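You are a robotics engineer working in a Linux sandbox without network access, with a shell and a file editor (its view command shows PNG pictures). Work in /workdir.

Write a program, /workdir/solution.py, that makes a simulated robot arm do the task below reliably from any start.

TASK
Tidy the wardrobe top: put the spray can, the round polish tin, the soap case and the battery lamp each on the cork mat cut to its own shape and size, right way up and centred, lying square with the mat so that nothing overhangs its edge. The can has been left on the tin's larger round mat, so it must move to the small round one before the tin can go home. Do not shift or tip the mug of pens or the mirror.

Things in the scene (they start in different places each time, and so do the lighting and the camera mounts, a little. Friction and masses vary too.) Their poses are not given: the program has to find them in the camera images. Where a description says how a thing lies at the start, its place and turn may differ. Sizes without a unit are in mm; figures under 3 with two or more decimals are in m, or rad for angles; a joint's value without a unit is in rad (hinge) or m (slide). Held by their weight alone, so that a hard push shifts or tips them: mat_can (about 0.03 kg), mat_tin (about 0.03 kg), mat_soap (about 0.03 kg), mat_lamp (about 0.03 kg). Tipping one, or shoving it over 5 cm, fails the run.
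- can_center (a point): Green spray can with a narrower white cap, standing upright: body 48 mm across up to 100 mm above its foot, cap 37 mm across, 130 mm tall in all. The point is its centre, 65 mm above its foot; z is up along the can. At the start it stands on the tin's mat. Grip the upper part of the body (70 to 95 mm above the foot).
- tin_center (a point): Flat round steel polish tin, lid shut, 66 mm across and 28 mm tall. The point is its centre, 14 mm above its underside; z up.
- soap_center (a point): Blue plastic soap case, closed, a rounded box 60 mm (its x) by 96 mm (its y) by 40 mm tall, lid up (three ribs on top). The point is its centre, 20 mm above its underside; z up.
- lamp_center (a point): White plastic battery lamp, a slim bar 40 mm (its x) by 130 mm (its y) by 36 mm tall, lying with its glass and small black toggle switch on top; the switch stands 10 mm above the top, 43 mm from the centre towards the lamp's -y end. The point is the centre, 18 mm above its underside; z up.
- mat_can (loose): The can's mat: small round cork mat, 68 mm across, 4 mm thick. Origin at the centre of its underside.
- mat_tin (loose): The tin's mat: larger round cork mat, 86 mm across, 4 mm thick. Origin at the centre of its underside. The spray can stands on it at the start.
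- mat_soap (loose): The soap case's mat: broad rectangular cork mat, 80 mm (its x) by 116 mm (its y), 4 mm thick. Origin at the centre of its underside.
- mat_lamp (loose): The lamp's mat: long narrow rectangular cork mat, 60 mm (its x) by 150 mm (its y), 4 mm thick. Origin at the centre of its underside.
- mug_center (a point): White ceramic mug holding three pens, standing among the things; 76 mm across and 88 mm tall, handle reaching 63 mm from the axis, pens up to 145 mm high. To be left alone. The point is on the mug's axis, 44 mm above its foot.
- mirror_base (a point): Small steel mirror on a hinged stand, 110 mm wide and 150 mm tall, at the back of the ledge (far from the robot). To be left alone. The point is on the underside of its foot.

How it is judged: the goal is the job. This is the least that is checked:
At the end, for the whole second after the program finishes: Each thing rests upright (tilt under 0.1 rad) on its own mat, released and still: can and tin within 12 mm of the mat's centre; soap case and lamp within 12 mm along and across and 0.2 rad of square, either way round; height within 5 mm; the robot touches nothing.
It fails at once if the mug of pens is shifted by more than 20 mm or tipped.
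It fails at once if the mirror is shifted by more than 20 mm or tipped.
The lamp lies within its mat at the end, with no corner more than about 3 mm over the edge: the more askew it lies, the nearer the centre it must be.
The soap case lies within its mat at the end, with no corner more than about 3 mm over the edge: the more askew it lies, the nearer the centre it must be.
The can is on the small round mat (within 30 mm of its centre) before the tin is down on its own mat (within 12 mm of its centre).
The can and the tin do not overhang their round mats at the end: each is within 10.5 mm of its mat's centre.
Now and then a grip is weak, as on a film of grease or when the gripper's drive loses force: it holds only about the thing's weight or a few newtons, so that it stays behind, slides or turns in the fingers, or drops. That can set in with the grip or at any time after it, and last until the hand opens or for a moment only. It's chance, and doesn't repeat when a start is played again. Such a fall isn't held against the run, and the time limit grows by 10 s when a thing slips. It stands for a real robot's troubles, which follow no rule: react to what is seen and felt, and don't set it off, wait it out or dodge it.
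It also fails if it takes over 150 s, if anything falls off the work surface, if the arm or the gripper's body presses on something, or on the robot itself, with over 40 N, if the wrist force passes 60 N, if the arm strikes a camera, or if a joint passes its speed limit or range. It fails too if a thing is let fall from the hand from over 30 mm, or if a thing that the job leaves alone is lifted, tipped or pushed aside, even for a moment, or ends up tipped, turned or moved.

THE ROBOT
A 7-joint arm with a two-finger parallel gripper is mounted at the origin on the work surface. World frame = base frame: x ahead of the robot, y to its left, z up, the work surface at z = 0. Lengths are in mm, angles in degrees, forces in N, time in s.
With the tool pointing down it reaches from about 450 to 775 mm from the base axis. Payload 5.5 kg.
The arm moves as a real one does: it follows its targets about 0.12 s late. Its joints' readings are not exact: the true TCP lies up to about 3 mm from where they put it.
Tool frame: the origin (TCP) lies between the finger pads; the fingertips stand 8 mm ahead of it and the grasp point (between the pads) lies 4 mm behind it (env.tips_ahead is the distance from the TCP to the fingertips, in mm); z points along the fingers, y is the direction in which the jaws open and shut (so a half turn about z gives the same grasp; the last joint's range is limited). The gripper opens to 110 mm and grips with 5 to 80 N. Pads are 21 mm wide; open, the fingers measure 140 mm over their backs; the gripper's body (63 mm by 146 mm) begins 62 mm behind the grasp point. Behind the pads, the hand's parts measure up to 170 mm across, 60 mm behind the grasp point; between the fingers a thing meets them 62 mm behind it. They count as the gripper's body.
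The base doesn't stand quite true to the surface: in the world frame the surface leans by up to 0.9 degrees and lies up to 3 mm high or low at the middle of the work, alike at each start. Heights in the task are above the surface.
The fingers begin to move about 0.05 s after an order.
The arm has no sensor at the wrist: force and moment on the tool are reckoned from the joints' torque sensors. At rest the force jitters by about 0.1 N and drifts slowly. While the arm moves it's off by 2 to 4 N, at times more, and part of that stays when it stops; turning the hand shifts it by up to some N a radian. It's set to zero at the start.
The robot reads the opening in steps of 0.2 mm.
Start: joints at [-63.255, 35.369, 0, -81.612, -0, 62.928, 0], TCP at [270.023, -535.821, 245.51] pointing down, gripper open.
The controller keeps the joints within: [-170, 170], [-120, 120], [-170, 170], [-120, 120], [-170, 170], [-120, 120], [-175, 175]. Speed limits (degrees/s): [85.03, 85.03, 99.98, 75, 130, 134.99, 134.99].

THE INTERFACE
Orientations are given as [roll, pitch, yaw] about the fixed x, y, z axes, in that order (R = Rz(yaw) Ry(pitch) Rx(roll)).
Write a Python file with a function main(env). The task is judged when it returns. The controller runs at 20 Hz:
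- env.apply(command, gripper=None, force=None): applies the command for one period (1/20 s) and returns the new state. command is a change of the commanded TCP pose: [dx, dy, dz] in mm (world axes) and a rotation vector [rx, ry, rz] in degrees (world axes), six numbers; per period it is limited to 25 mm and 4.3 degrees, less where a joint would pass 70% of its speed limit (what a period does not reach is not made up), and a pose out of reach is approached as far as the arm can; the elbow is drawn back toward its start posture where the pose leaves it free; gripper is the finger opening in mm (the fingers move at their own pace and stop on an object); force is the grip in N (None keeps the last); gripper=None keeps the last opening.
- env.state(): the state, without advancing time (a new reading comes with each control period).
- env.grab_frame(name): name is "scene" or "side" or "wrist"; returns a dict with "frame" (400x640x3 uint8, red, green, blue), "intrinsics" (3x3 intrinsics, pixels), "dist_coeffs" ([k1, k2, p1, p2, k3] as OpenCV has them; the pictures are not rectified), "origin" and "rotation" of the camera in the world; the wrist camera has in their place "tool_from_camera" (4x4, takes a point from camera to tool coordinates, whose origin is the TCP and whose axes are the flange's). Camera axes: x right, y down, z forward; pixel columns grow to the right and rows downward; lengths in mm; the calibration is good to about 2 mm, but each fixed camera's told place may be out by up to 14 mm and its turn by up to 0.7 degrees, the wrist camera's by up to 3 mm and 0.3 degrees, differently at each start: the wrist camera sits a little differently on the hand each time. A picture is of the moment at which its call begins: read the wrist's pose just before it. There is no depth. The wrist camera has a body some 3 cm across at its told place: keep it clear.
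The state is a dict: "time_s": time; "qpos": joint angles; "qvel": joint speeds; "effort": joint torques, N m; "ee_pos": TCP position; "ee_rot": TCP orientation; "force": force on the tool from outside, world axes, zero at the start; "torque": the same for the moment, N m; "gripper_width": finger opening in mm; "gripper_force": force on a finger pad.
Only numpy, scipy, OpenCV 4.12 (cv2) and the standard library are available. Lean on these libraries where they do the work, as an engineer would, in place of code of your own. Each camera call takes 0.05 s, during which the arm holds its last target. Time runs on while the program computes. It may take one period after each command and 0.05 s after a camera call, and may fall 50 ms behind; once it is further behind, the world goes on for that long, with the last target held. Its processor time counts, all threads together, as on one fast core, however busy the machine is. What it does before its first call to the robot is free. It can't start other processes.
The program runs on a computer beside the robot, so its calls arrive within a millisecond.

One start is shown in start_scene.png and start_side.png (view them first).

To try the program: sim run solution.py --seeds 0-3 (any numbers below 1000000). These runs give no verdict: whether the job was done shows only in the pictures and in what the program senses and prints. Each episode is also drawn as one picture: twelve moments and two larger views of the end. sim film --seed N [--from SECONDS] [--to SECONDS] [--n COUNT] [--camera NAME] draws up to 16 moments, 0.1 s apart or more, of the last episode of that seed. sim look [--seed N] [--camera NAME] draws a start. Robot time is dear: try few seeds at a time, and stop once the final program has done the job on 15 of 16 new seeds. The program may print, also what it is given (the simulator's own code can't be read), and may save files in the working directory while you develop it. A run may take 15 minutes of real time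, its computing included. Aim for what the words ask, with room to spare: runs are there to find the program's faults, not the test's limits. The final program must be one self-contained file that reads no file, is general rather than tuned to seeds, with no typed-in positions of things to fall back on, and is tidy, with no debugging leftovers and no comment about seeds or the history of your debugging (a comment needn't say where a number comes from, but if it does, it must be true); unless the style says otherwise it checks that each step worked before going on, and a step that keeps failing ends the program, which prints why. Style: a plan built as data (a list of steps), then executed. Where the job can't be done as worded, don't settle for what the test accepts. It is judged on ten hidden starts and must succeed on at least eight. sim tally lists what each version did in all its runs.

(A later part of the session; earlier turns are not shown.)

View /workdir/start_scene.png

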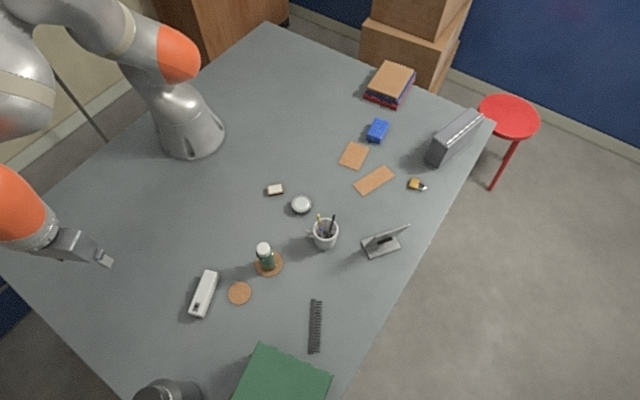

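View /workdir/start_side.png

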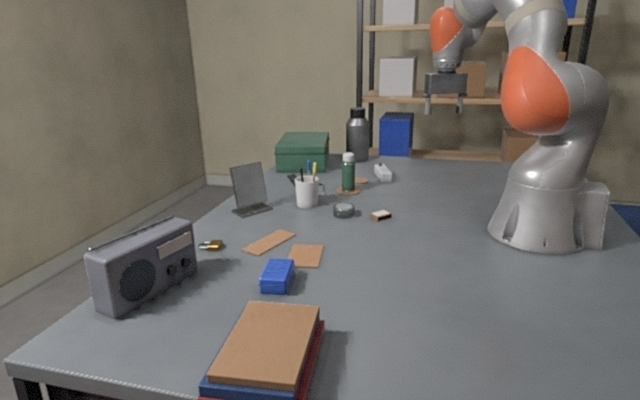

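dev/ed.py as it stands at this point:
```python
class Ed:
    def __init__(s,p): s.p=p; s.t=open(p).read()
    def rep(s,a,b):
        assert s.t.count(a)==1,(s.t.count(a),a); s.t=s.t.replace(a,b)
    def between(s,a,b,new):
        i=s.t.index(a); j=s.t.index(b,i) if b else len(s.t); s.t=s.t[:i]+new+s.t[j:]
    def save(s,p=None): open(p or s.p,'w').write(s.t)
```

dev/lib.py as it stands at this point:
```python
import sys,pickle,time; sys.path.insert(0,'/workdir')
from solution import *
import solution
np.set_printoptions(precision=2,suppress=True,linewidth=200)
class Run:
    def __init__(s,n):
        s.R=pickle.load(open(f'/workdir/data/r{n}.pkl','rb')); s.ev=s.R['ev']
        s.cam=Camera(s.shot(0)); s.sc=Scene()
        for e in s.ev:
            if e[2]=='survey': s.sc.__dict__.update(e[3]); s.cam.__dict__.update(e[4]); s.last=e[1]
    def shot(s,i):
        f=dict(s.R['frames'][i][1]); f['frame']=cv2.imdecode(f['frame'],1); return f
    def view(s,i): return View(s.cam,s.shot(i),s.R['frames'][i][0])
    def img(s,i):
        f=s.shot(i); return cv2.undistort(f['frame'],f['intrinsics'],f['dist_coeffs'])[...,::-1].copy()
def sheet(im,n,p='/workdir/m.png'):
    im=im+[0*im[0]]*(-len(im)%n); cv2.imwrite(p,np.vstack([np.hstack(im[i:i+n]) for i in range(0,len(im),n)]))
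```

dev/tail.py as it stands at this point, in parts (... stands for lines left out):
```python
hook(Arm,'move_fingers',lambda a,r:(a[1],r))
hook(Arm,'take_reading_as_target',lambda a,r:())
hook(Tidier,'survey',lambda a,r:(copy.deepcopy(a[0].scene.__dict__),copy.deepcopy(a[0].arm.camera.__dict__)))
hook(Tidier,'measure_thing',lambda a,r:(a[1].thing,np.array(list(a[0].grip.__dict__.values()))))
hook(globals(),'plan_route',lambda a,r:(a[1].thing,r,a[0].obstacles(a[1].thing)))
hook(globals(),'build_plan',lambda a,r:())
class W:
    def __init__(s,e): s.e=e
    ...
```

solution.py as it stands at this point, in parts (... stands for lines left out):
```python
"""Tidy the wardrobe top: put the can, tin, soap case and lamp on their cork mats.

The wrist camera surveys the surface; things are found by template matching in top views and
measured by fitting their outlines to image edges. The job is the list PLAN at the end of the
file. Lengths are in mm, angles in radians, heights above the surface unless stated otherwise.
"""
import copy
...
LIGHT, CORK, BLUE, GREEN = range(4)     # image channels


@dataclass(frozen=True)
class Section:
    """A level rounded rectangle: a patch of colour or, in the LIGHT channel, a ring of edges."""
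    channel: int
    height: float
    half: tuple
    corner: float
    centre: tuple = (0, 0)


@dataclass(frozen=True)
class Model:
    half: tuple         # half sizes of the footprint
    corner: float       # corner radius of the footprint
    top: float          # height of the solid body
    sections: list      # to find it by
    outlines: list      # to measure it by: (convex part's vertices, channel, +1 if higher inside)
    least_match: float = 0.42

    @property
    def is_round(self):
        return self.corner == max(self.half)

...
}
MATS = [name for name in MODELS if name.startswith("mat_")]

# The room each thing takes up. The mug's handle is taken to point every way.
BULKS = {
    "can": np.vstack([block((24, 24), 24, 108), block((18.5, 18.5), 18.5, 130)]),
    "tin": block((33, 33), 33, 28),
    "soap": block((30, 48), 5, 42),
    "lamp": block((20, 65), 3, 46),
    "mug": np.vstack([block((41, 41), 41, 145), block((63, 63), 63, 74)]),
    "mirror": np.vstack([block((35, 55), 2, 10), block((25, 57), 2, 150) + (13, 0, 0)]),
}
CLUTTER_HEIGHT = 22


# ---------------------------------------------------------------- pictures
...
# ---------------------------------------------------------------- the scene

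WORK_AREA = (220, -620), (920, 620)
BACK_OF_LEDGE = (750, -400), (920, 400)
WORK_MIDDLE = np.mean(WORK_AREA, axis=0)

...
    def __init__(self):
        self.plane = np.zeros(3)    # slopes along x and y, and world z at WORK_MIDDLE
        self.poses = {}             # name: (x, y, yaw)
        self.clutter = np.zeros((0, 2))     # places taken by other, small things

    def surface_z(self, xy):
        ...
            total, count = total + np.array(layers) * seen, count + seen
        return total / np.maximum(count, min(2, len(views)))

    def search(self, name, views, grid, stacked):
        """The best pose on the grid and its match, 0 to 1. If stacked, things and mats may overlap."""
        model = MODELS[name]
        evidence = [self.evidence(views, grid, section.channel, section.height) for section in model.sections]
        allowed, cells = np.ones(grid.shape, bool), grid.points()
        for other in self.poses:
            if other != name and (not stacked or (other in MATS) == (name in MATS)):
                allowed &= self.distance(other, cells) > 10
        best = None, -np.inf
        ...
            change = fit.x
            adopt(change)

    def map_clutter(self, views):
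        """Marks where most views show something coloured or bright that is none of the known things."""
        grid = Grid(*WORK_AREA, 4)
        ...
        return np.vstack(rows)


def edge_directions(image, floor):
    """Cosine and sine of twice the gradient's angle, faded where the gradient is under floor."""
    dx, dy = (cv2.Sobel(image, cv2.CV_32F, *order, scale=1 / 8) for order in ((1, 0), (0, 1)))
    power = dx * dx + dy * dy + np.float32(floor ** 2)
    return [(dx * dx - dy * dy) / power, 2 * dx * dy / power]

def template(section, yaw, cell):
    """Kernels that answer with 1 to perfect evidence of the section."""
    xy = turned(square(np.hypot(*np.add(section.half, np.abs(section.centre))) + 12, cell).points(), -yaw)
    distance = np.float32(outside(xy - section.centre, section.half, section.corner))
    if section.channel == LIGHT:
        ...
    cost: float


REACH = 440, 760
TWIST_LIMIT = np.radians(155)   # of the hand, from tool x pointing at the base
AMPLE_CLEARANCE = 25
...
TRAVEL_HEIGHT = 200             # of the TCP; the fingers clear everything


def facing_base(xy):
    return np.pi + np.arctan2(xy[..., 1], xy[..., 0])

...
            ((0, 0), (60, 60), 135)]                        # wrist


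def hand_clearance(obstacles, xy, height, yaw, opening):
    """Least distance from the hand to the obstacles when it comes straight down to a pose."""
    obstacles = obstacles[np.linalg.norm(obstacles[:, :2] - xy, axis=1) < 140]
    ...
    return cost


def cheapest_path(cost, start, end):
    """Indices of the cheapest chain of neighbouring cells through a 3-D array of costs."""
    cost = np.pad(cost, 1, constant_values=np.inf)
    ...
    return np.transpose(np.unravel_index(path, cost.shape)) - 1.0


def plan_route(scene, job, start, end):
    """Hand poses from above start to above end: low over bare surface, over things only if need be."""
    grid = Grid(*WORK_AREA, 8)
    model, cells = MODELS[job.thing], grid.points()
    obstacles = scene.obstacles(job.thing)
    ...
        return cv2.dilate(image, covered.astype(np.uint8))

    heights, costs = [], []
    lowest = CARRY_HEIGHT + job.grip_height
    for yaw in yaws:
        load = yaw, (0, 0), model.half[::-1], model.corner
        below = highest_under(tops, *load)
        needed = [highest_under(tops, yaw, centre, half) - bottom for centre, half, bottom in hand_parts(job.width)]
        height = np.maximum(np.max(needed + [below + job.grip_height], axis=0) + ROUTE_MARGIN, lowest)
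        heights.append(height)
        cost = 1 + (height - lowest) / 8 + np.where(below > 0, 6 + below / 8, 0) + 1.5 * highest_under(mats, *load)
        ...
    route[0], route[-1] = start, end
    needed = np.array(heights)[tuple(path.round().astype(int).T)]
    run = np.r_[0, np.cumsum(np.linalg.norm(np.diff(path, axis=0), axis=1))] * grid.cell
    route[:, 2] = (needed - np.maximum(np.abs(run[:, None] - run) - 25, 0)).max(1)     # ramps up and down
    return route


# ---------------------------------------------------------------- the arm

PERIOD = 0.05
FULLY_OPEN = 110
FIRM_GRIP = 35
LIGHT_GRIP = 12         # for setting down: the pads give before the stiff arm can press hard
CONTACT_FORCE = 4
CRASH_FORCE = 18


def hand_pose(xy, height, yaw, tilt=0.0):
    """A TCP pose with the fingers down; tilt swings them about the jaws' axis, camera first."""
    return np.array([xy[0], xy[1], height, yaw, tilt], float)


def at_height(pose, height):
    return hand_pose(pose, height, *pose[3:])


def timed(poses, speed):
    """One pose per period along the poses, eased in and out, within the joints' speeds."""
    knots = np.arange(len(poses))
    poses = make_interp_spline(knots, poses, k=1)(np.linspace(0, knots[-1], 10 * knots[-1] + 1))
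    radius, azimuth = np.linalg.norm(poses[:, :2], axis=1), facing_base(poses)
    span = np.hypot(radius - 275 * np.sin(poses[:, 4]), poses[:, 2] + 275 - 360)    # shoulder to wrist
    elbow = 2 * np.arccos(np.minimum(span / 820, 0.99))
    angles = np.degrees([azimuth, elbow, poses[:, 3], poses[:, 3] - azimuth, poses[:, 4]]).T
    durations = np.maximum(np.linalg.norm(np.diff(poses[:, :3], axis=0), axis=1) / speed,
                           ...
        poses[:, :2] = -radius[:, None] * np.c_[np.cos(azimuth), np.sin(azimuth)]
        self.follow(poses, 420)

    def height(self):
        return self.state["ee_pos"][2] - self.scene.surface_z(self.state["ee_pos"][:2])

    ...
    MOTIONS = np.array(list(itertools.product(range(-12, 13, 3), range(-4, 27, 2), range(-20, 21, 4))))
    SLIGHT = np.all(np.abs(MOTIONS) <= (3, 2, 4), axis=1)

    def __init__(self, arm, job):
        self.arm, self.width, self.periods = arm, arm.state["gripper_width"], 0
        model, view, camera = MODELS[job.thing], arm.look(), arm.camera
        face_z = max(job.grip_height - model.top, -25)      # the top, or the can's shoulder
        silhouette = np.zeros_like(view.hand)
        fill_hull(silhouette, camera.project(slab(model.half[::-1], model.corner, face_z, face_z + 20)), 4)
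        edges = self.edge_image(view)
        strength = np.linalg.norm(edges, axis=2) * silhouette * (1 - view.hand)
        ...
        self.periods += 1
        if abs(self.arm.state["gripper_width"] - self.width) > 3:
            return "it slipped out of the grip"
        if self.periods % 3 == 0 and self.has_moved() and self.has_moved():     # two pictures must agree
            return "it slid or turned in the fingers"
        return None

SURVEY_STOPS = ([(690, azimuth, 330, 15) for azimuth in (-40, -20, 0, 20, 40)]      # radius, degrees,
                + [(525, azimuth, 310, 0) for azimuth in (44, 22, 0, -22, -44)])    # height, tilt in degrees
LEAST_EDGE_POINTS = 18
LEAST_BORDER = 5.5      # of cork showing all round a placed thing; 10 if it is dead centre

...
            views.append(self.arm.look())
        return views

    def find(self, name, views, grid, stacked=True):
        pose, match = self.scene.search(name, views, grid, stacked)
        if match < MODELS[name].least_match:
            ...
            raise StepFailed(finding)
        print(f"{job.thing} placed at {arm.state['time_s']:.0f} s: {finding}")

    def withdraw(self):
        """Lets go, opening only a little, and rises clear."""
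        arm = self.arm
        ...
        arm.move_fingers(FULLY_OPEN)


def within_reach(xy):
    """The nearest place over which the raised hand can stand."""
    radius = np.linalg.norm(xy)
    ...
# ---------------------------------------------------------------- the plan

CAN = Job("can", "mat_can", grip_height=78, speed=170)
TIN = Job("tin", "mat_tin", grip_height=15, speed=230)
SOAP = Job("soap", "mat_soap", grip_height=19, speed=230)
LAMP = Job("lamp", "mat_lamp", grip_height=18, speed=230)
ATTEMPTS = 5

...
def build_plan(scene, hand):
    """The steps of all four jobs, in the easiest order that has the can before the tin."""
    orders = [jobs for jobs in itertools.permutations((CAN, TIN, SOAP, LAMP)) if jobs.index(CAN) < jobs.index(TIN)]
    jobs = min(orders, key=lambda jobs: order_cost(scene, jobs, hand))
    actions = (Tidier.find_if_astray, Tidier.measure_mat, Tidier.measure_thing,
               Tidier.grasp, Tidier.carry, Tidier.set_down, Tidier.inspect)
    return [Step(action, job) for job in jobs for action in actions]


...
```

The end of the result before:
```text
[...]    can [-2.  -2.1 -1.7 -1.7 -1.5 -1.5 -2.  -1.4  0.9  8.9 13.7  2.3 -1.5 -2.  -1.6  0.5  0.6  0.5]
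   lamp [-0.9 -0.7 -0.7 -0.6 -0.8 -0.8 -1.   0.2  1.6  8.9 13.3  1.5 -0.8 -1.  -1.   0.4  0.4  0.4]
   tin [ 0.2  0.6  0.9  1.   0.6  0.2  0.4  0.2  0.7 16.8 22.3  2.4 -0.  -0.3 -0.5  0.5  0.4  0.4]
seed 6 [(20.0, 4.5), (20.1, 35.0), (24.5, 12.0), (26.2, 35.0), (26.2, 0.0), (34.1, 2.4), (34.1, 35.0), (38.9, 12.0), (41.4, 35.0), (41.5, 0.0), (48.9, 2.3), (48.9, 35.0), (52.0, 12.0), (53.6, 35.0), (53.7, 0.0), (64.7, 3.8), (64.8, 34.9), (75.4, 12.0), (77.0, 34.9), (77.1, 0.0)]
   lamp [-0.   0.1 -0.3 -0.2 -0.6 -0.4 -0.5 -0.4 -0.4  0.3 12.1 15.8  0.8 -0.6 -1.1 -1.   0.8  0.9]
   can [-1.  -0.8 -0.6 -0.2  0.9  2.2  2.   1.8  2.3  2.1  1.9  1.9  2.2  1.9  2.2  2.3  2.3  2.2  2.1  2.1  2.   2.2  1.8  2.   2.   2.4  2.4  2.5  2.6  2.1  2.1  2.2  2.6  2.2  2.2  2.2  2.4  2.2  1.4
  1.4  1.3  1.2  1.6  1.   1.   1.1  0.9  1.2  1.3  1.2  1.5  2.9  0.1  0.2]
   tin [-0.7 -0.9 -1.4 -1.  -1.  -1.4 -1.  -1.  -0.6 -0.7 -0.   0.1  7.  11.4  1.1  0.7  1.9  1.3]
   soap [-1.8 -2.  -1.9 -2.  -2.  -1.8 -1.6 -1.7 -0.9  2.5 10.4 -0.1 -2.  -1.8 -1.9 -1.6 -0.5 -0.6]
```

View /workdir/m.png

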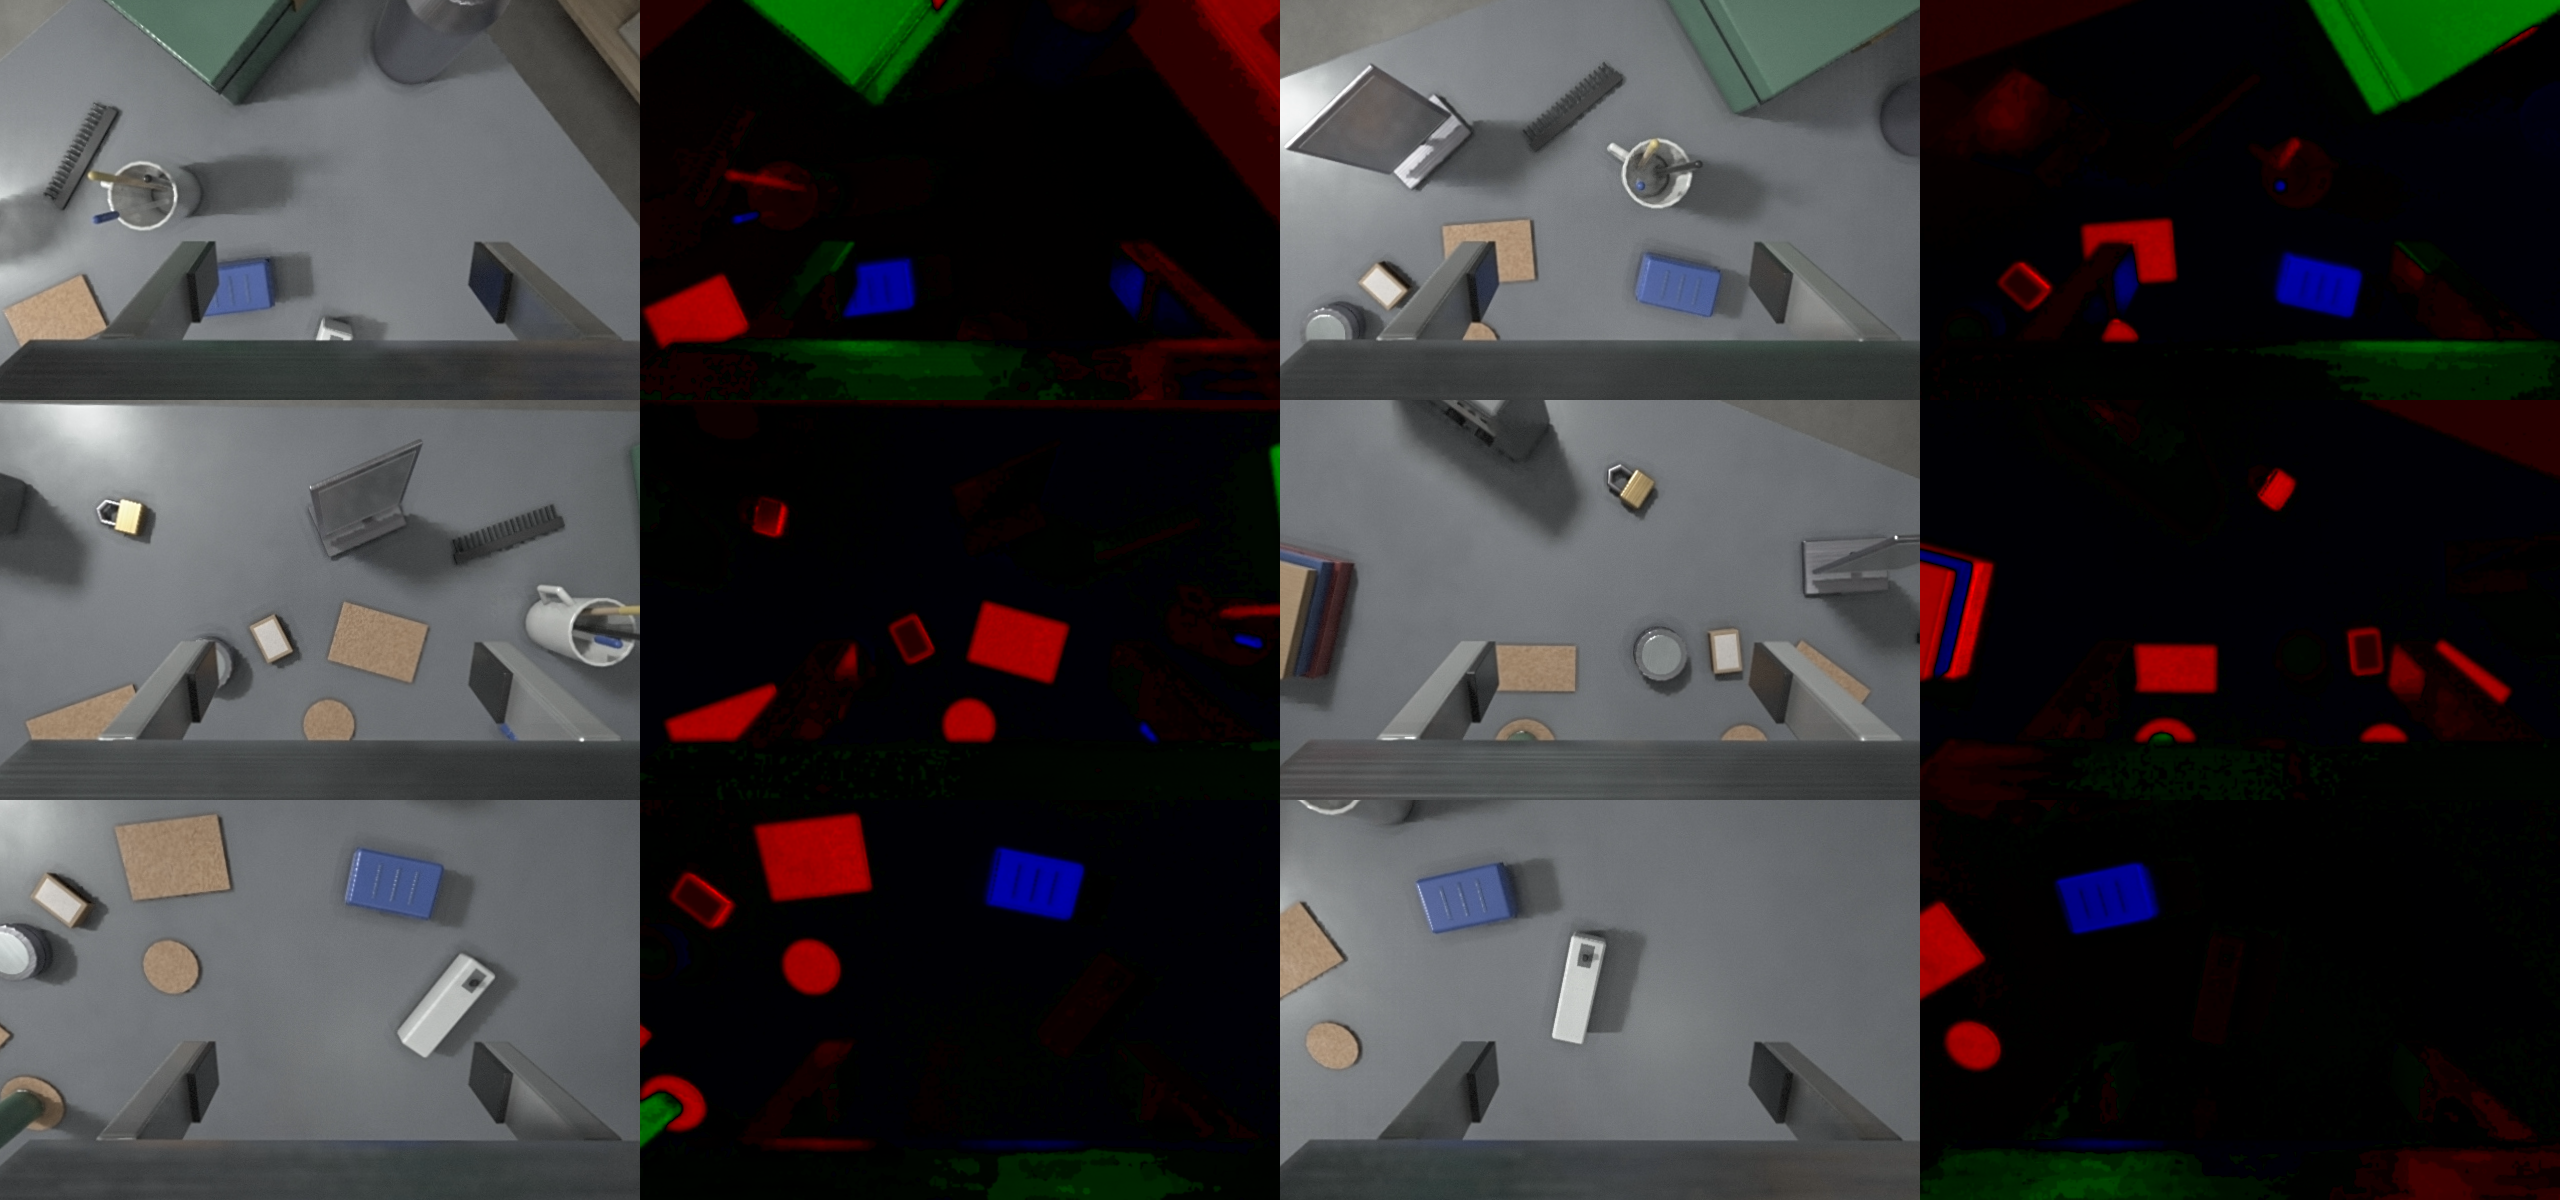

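```bash
cd /workdir; python3 - <<'E'
import sys; sys.path.insert(0,'dev')
from ed import Ed
e=Ed('solution.py')
e.between("    def search(","        for other in self.poses:\n            if other != name and (not",'''    def search(self, name, views, area, stacked):
        """The best pose in the area and its match, 0 to 1. If stacked, things and mats may overlap."""
        model = MODELS[name]
        rim = max(model.half) + 20
        grid = Grid(np.subtract(area.low, rim), np.add(area.high, rim), area.cell)
        evidence = [self.evidence(views, grid, section.channel, section.height) for section in model.sections]
        cells = grid.points()
        allowed = np.all((cells >= area.low) & (cells <= area.high), axis=-1)
''')
e.between("    def map_clutter(","\n\ndef edge_directions",'''    def find_handle(self, views):
        """Turns the mug's pose to its handle, if one direction clearly stands out."""
        yaws = np.radians(np.arange(0, 360, 4))
        kernels = np.array([template(HANDLE, yaw, 1.5) for yaw in yaws])
        grid = square(HANDLE.extent, 1.5, self.poses["mug"][:2])
        match = np.tensordot(kernels, self.evidence(views, grid, LIGHT, HANDLE.height), 3)
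        self.poses["mug"][2] = yaws[match.argmax()]
        rival = match[np.abs(wrap(yaws - yaws[match.argmax()])) > 0.5].max()
        self.handle_is_known = match.max() > max(0.25, 1.5 * rival)

    def map_clutter(self, views):
        """Marks where most views show something coloured or bright that is none of the known things."""
        grid = Grid(*WORK_AREA, 4)
        votes, count, cells = 0, 0, grid.points()
        for view in views:
            light = np.uint8(30 * (view.channels[LIGHT] - 9))
            bright = cv2.subtract(light, cv2.medianBlur(light, 91)) > 24
            odd = np.float32(bright | (np.maximum.reduce(view.channels[1:]) > 0.4))
            odd, seen = self.top_view(view, odd, self.covered(view, self.poses, 6), grid, SMALL_CLUTTER_HEIGHT / 2)
            votes, count = votes + odd * seen, count + seen
        blobs, total = ndimage.label(ndimage.binary_fill_holes(votes > 0.55 * np.maximum(count, 2)), np.ones((3, 3)))
        rows = [np.zeros((0, 3))]
        for blob in (blobs == label for label in range(1, total + 1)):
            area = blob.sum() * grid.cell ** 2
            if area > 70 ** 2:
                rows.append(np.insert(cells[ndimage.binary_dilation(blob)], 2, LARGE_CLUTTER_HEIGHT, axis=1))
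            elif area > 18 ** 2:
                rows.append(np.insert(cells[blob], 2, SMALL_CLUTTER_HEIGHT, axis=1))
        self.clutter = np.vstack(rows)

    def obstacles(self, leave_out):
        """Rows of (x, y, height) that cover everything standing on the surface."""
        rows = [self.clutter]
        for name, bulk in [*BULKS.items(), ("mug", HANDLE_BULK if self.handle_is_known else HANDLE_ANY_WAY)]:
            if name != leave_out:
                pose = self.poses[name]
                rows.append(np.c_[pose[:2] + turned(bulk[:, :2], pose[2]), bulk[:, 2] + MAT_THICKNESS])
        return np.vstack(rows)
''')
e.rep("self.clutter = np.zeros((0, 2))     # places taken by other, small things","self.handle_is_known = False\n        self.clutter = np.zeros((0, 3))     # rows of (x, y, height) taken by other things")
e.rep("    centre: tuple = (0, 0)\n",'''    centre: tuple = (0, 0)

    @property
    def extent(self):
        return np.hypot(*np.add(self.half, np.abs(self.centre))) + 12
''')
e.rep("square(np.hypot(*np.add(section.half, np.abs(section.centre))) + 12, cell)","square(section.extent, cell)")
e.rep("# The room each thing takes up. The mug's handle is taken to point every way.","HANDLE = Section(LIGHT, 72, (11, 5), 2, (51, 0))    # of the mug\n\n# The room each thing takes up.")
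e.rep('np.vstack([block((41, 41), 41, 145), block((63, 63), 63, 74)])','block((41, 41), 41, 145)')
e.rep("CLUTTER_HEIGHT = 22\n","HANDLE_BULK = block((14, 13), 4, 78) + (50, 0, 0)\nHANDLE_ANY_WAY = block((63, 63), 63, 78)\nSMALL_CLUTTER_HEIGHT, LARGE_CLUTTER_HEIGHT = 22, 120    # assumed, as clutter's height is not measured\n")

e.between("@dataclass\nclass Grip","REACH = ",'''@dataclass
class Grip:
    pick: np.ndarray        # hand poses with the thing standing at its start
    place: np.ndarray       # and on its mat
    opening: float          # of the fingers on the way down
    shift: float            # of the TCP from the thing's centre, along tool x
    height: float           # of the TCP above the thing's underside
    clearance: float
    cost: float


''')
e.rep("REACH = 440, 760","REACH = 430, 760")
e.between("def hand_pose(","def timed","")
e.rep("def facing_base(xy):",'''def hand_pose(xy, height, yaw, tilt=0.0):
    """A TCP pose with the fingers down; tilt swings them about the jaws' axis, to the camera's side."""
    return np.array([xy[0], xy[1], height, yaw, tilt], float)


def at_height(pose, height):
    return hand_pose(pose, height, *pose[3:])


def within_reach(xy):
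    """The nearest place over which the hand can stand."""
    radius = np.linalg.norm(xy)
    return xy * np.clip(radius, *REACH) / radius


def facing_base(xy):''')
i=e.t.rindex("def within_reach"); j=e.t.index("# -----",i); e.t=e.t[:i]+e.t[j:]
e.between("def hand_clearance","def cheapest_path",'''def hand_clearance(obstacles, pose, opening):
    """Least distance from the hand to the obstacles when it comes straight down to the pose."""
    local = turned(obstacles[:, :2] - pose[:2], -pose[3])
    return min(np.maximum(outside(local - centre, half), pose[2] + bottom - obstacles[:, 2])
               .min(initial=AMPLE_CLEARANCE) for centre, half, bottom in hand_parts(opening))


def choose_grip(scene, job, present_yaw):
    """The grip for a job: with as much room as is useful, then plain and with little turning."""
    obstacles, is_round = scene.obstacles(job.thing), MODELS[job.thing].is_round

    def options(pose, opening, shift, height):
        yaws = (present_yaw + np.radians(np.arange(-360, 361, 15)) if is_round
                else pose[2] + np.pi * (np.arange(-3, 4) + 0.5))
        yaws = yaws[np.abs(yaws - facing_base(pose)) < TWIST_LIMIT]
        height += scene.seat(job.thing, pose[:2])
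        hands = np.array([hand_pose(pose[:2] + turned((shift, 0), yaw), height, yaw) for yaw in yaws])
        near = obstacles[np.linalg.norm(obstacles[:, :2] - pose[:2], axis=1) < 130 + abs(shift)]
        room = np.array([hand_clearance(near, hand, opening) for hand in hands])
        cramped = ((AMPLE_CLEARANCE - room) / 5) ** 2 + 100 * (room < 0)
        return hands, room, cramped + 0.1 * np.abs(yaws - facing_base(pose))

    # Each choice maps to its cost; only the long things can be gripped off centre or high.
    slacks = {26: 0, 14: 4}
    shifts = {0: 0} if is_round else {0: 0, -18: 5, 18: 5}
    lifts = {0: 0} if is_round else {0: 0, 13: 7}
    grips = []
    for slack, shift, lift in itertools.product(slacks, shifts, lifts):
        hold = job.width + slack, shift, job.grip_height + lift
        picks, pick_room, pick_cost = options(scene.poses[job.thing], *hold)
        places, place_room, place_cost = options(scene.poses[job.mat], *hold)
        turning = 0.6 * np.abs(picks[:, 3:4] - present_yaw) + np.abs(picks[:, 3:4] - places[:, 3])
        cost = slacks[slack] + shifts[shift] + lifts[lift] + pick_cost[:, None] + place_cost + turning
        i, j = np.unravel_index(cost.argmin(), cost.shape)
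        grips.append(Grip(picks[i], places[j], *hold, min(pick_room[i], place_room[j]), cost[i, j]))
    return min(grips, key=lambda grip: grip.cost)


''')
e.rep('''def plan_route(scene, job, start, end):
    """Hand poses from above start to above end: low over bare surface, over things only if need be."""
    grid = Grid(*WORK_AREA, 8)''','''def plan_route(scene, job, grip):
    """Hand poses for carrying: low over bare surface, over other things only if need be."""
    grid, start, end = Grid(*WORK_AREA, 8), grip.pick, grip.place''')
e.rep("lowest = CARRY_HEIGHT + job.grip_height","lowest = CARRY_HEIGHT + grip.height")
e.rep("load = yaw, (0, 0),","load = yaw, (-grip.shift, 0),")
e.rep("[below + job.grip_height]","[below + grip.height]")
e.rep('''ramps up and down
    return route
''','''ramps up and down
    return route


def easiest_order(scene, orders, hand):
    """The order of jobs with the roomiest grips, the lowest routes and the least travel."""
    @functools.cache
    def difficulty(job, done):
        future = copy.copy(scene)
        future.poses = scene.poses | {other.thing: scene.poses[other.mat] for other in done}
        grip = choose_grip(future, job, facing_base(scene.poses[job.thing]))
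        return grip.cost + np.sum(plan_route(future, job, grip)[:, 2] - grip.height - CARRY_HEIGHT) / 150

    def cost(jobs):
        stops = [hand] + [scene.poses[job.mat] for job in jobs]
        travel = sum(np.linalg.norm(a[:2] - b[:2]) for a, b in itertools.pairwise(stops))
        return travel / 500 + sum(difficulty(job, frozenset(jobs[:i])) for i, job in enumerate(jobs))

    return min(orders, key=cost)
''')
e.rep("    jobs = min(orders, key=lambda jobs: order_cost(scene, jobs, hand))\n","")
e.rep("for job in jobs for action in actions","for job in easiest_order(scene, orders, hand) for action in actions")
e.rep("def __init__(self, arm, job):","def __init__(self, arm, job, grip):")
e.rep("face_z = max(job.grip_height - model.top, -25)","face_z = max(grip.height - model.top, -25)")
e.rep("        fill_hull(silhouette, camera.project(slab(model.half[::-1], model.corner, face_z, face_z + 20)), 4)","        body = slab(model.half[::-1], model.corner, face_z, face_z + 20) - (grip.shift, 0, 0)\n        fill_hull(silhouette, camera.project(body), 4)")
e.rep('''        if self.periods % 3 == 0''','''        if self.arm.state["gripper_force"] < FIRM_GRIP / 3:
            return "the grip lost its force"
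        if self.periods % 2 == 0''')
e.between("    def find(self","    def withdraw",'''    def look_around(self, xy):
        views, yaw = [], self.arm.pose[3]
        for offset in ((0, -60), (45, 0), (0, 60)):
            self.arm.travel(hand_pose(within_reach(xy + turned(offset, yaw)), 270, yaw))
            views.append(self.arm.look())
        return views

    def look_down_on(self, name, yaw):
        self.arm.travel(hand_pose(within_reach(self.scene.poses[name][:2]), TRAVEL_HEIGHT, yaw))
        return [self.arm.look()]

    def find(self, name, views, area, stacked=True):
        pose, match = self.scene.search(name, views, area, stacked)
        if match < MODELS[name].least_match:
            raise StepFailed(f"the {name} is not to be seen the right way up (best match {match:.2f})")
        self.scene.poses[name] = pose

    def measure(self, name, views):
        if self.scene.refine(name, views) < LEAST_EDGE_POINTS:
            raise StepFailed(f"the outline of the {name} is unclear")

    def sight(self, name, views, radius):
        """Finds and measures a thing near its known place, from more sides if it is hidden or in glare."""
        xy = self.scene.poses[name][:2]
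        try:
            self.find(name, views, square(radius, 2, xy))
            self.measure(name, views)
        except StepFailed:
            views += self.look_around(xy)
            self.find(name, views, square(radius, 2, xy))
            self.measure(name, views)

    def survey(self):
        """Finds everything. Coloured things come first, as they need no exact calibration."""
        scene, views, area = self.scene, self.sweep(), Grid(*SEARCH_AREA, 2.5)
        scene.poses = {}
        for name in ("mat_soap", "mat_lamp", "mat_tin", "mat_can", "soap"):
            self.find(name, views, area, stacked=False)
        scene.calibrate(views)
        self.find("can", views, square(30, 2, scene.poses["mat_tin"][:2]))
        for name in ("mug", "lamp", "tin"):
            self.find(name, views, area, stacked=False)
        for name in scene.poses:
            self.measure(name, views)
        self.find("mirror", views, Grid(*BACK_OF_LEDGE, 2), stacked=False)
        scene.find_handle(views)
        scene.map_clutter(views)

    def find_if_astray(self, job):
        """After a mishap, searches near where the thing was last known, then everywhere."""
        if not self.astray:
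            return
        xy = self.scene.poses[job.thing][:2]
        try:
            views = self.look_around(xy)
            self.find(job.thing, views, square(110, 2, xy))
            self.measure(job.thing, views)
        except StepFailed:
            views = self.sweep()
            self.find(job.thing, views, Grid(*WORK_AREA, 2.5))
            self.measure(job.thing, views)
        self.astray = False

    def measure_mat(self, job):
        """Measures the mat from above, turned as for setting down, so that the arm's errors cancel."""
        yaw = choose_grip(self.scene, job, self.arm.pose[3]).place[3]
        self.sight(job.mat, self.look_down_on(job.mat, yaw), 50)

    def measure_thing(self, job):
        """Measures the thing from above, turned as for gripping it, and settles on the grip."""
        yaw = choose_grip(self.scene, job, self.arm.pose[3]).pick[3]
        self.astray = True
        self.sight(job.thing, self.look_down_on(job.thing, yaw), 15)
        self.grip = choose_grip(self.scene, job, yaw)
        if self.grip.clearance < 0:
            raise StepFailed("there is no room for the hand")

    def grasp(self, job):
        arm, grip = self.arm, self.grip
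        arm.order_fingers(grip.opening)
        arm.follow([at_height(grip.pick, TRAVEL_HEIGHT - 20)], 250)
        just_above = grip.pick[2] - grip.height + MODELS[job.thing].top + 18
        if arm.lower(just_above, 220, CRASH_FORCE) or arm.lower(grip.pick[2], 70, CRASH_FORCE / 2):
            raise StepFailed("the hand met something on its way down")
        width = arm.move_fingers(0)
        if abs(width - job.width) > 3:
            raise StepFailed(f"the fingers closed to {width:.0f} mm, not {job.width} mm")

    def carry(self, job):
        """Lifts the thing and takes it to just above its mat."""
        arm, grip = self.arm, self.grip
        watch = SlipWatch(arm, job, grip)
        route = plan_route(self.scene, job, grip)
        trouble = (arm.move_vertically(route[0, 2], 100, watch) or arm.follow(route, job.speed, watch)
                   or arm.move_vertically(grip.place[2] + 6, 100, watch))
        if trouble:
            self.put_down_nearby(job, route)
            self.scene.poses[job.thing] = np.r_[arm.pose[:2], arm.pose[3] + np.pi / 2]
            raise StepFailed(trouble)

    def put_down_nearby(self, job, route):
        """After a slip: stops, and sets down what is still held at the nearest low part of the route."""
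        arm = self.arm
        arm.halt()
        low = self.grip.height + CARRY_HEIGHT
        here = np.linalg.norm((route - arm.pose) * (1, 1, 0, 50, 0), axis=1).argmin()
        stops = np.r_[0, np.flatnonzero(route[:, 2] < low + 10), len(route) - 1]
        there = stops[np.abs(stops - here).argmin()]
        if not arm.is_empty() and np.linalg.norm(route[there, :2] - route[here, :2]) > 3:
            way = route[np.linspace(here, there, abs(there - here) + 1).round().astype(int)]
            arm.follow(way + (0, 0, 15, 0, 0), job.speed, arm.is_empty)
        if not arm.is_empty():
            arm.order_fingers(0, LIGHT_GRIP)
            if not arm.lower(min(arm.pose[2], low + 15), 40, CRASH_FORCE / 3):
                arm.lower(self.grip.height, 12, CONTACT_FORCE)

    def set_down(self, job):
        """Lowers the thing until the mat bears it, and lets go."""
        self.scene.poses[job.thing] = self.scene.poses[job.mat].copy()
        self.arm.order_fingers(0, LIGHT_GRIP)
        if not self.arm.lower(self.grip.place[2] - 5, 5, CONTACT_FORCE):
            print(f"{job.thing}: no contact felt at the mat's height; the inspection will tell")
        self.withdraw()

    def inspect(self, job):
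        """Measures the thing and its mat in the same pictures."""
        scene, arm, model = self.scene, self.arm, MODELS[job.thing]
        views = [arm.look()]
        arm.travel(hand_pose(within_reach(arm.pose[:2] + turned((55, 0), arm.pose[3])), 235, arm.pose[3]))
        views.append(arm.look())
        self.sight(job.thing, views, 40)
        self.astray = False
        self.sight(job.mat, views, 20)
        pose = scene.poses[job.thing]
        rim = pose[:2] + turned(slab(model.half, model.corner, 0)[:, :2], pose[2])
        border = -scene.distance(job.mat, rim).max()
        offset = np.linalg.norm(pose[:2] - scene.poses[job.mat][:2])
        finding = f"{offset:.1f} mm from the mat's centre, narrowest border {border:.1f} mm"
        if border < LEAST_BORDER:
            raise StepFailed(finding)
        print(f"{job.thing} placed at {arm.state['time_s']:.0f} s: {finding}")

''')
e.rep("    def height(self):",'''    def halt(self):
        """Comes to rest, sinking no further."""
        self.command(at_height(self.pose, max(self.pose[2], self.height())))
        self.settle()

    def height(self):''')
e.rep("BACK_OF_LEDGE = (750, -400), (920, 400)","SEARCH_AREA = (260, -570), (800, 570)\nBACK_OF_LEDGE = (750, -400), (910, 400)")
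e.rep("LEAST_EDGE_POINTS = 18","LEAST_EDGE_POINTS = 28")
e.rep("grip_height=15, speed=230","grip_height=15, speed=250");e.rep("grip_height=19, speed=230","grip_height=19, speed=250");e.rep("grip_height=18, speed=230","grip_height=18, speed=250")
e.rep("The job is the list PLAN at the end of the\nfile. Lengths are in mm, angles in radians, heights above the surface unless stated otherwise.","build_plan then makes the list of steps that\nexecute runs. Lengths are in mm, angles in radians, heights above the surface unless stated.")
e.save()
e=Ed('dev/tail.py')
e.rep("np.array(list(a[0].grip.__dict__.values()))","np.array([a[0].grip.pick[3],a[0].grip.place[3],a[0].grip.opening,a[0].grip.clearance,a[0].grip.shift,a[0].grip.height])")
e.rep("hook(globals(),'plan_route',lambda a,r:(a[1].thing,r,a[0].obstacles(a[1].thing)))\nhook(globals(),'build_plan',lambda a,r:())","hook(globals(),'build_plan',lambda a,r:hook(globals(),'plan_route',lambda a,r:(a[1].thing,r,a[0].obstacles(a[1].thing),a[2].shift,a[2].height)) or ())")
e.save()
E
cat > dev/t7.py <<'E'
from lib import *
im=[]
for n in (2,3,4,5,6):
    r=Run(n); V=[r.view(i) for i in range(r.last-9,r.last+1)]; sc=r.sc
    yaws=np.radians(np.arange(0,360,4)); out=[]
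    for z in (62,67,72,77):
      for w in (4,6):
        H=Section(LIGHT,z,(11,w),2,(51,0)); k=np.array([template(H,y,1.5) for y in yaws])
        m=np.tensordot(k,sc.evidence(V,square(H.extent,1.5,sc.poses['mug'][:2]),LIGHT,z),3)
        out.append(f"{z},{w}: {m.argmax()*4} {m.max():.2f}/{m[abs(wrap(yaws-yaws[m.argmax()]))>.5].max():.2f}")
    print(n,' | '.join(out))
    t=time.process_time(); sc.find_handle(V); sc.map_clutter(V); t1=time.process_time(); p=build_plan(sc,np.array([380,-360,0,0,0.])); print(sc.handle_is_known,[s.job.thing for s in p[::7]],t1-t,time.process_time()-t1)
    g=Grid(*WORK_AREA,3); o=sc.obstacles(None); m=np.zeros(g.shape,'u1'); np.maximum.at(m,g.index(o[:,:2]),np.uint8(o[:,2]+90)); im.append(cv2.dilate(m,np.ones((2,2)))[::-1,::-1])
sheet(im,3)
E
OPENBLAS_NUM_THREADS=1 python3 dev/t7.py
```

View /workdir/m.png

```text
2 62,4: 64 0.23/0.16 | 62,6: 64 0.14/0.10 | 67,4: 64 0.28/0.14 | 67,6: 52 0.14/0.08 | 72,4: 60 0.26/0.11 | 72,6: 72 0.15/0.09 | 77,4: 64 0.20/0.10 | 77,6: 68 0.17/0.06
Traceback (most recent call last):
  File "/workdir/dev/t7.py", line 12, in <module>
    t=time.process_time(); sc.find_handle(V); sc.map_clutter(V); t1=time.process_time(); p=build_plan(sc,np.array([380,-360,0,0,0.])); print(sc.handle_is_known,[s.job.thing for s in p[::7]],t1-t,time.process_time()-t1)
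                                                                                           ~~~~~~~~~~^^^^^^^^^^^^^^^^^^^^^^^^^^^^^^^^
  File "/workdir/solution.py", line 1047, in build_plan
    return [Step(action, job) for job in easiest_order(scene, orders, hand) for action in actions]
                                         ~~~~~~~~~~~~~^^^^^^^^^^^^^^^^^^^^^
  File "/workdir/solution.py", line 657, in easiest_order
    @functools.cache
     ^^^^^^^^^
NameError: name 'functools' is not defined. Did you forget to import 'functools'?
```

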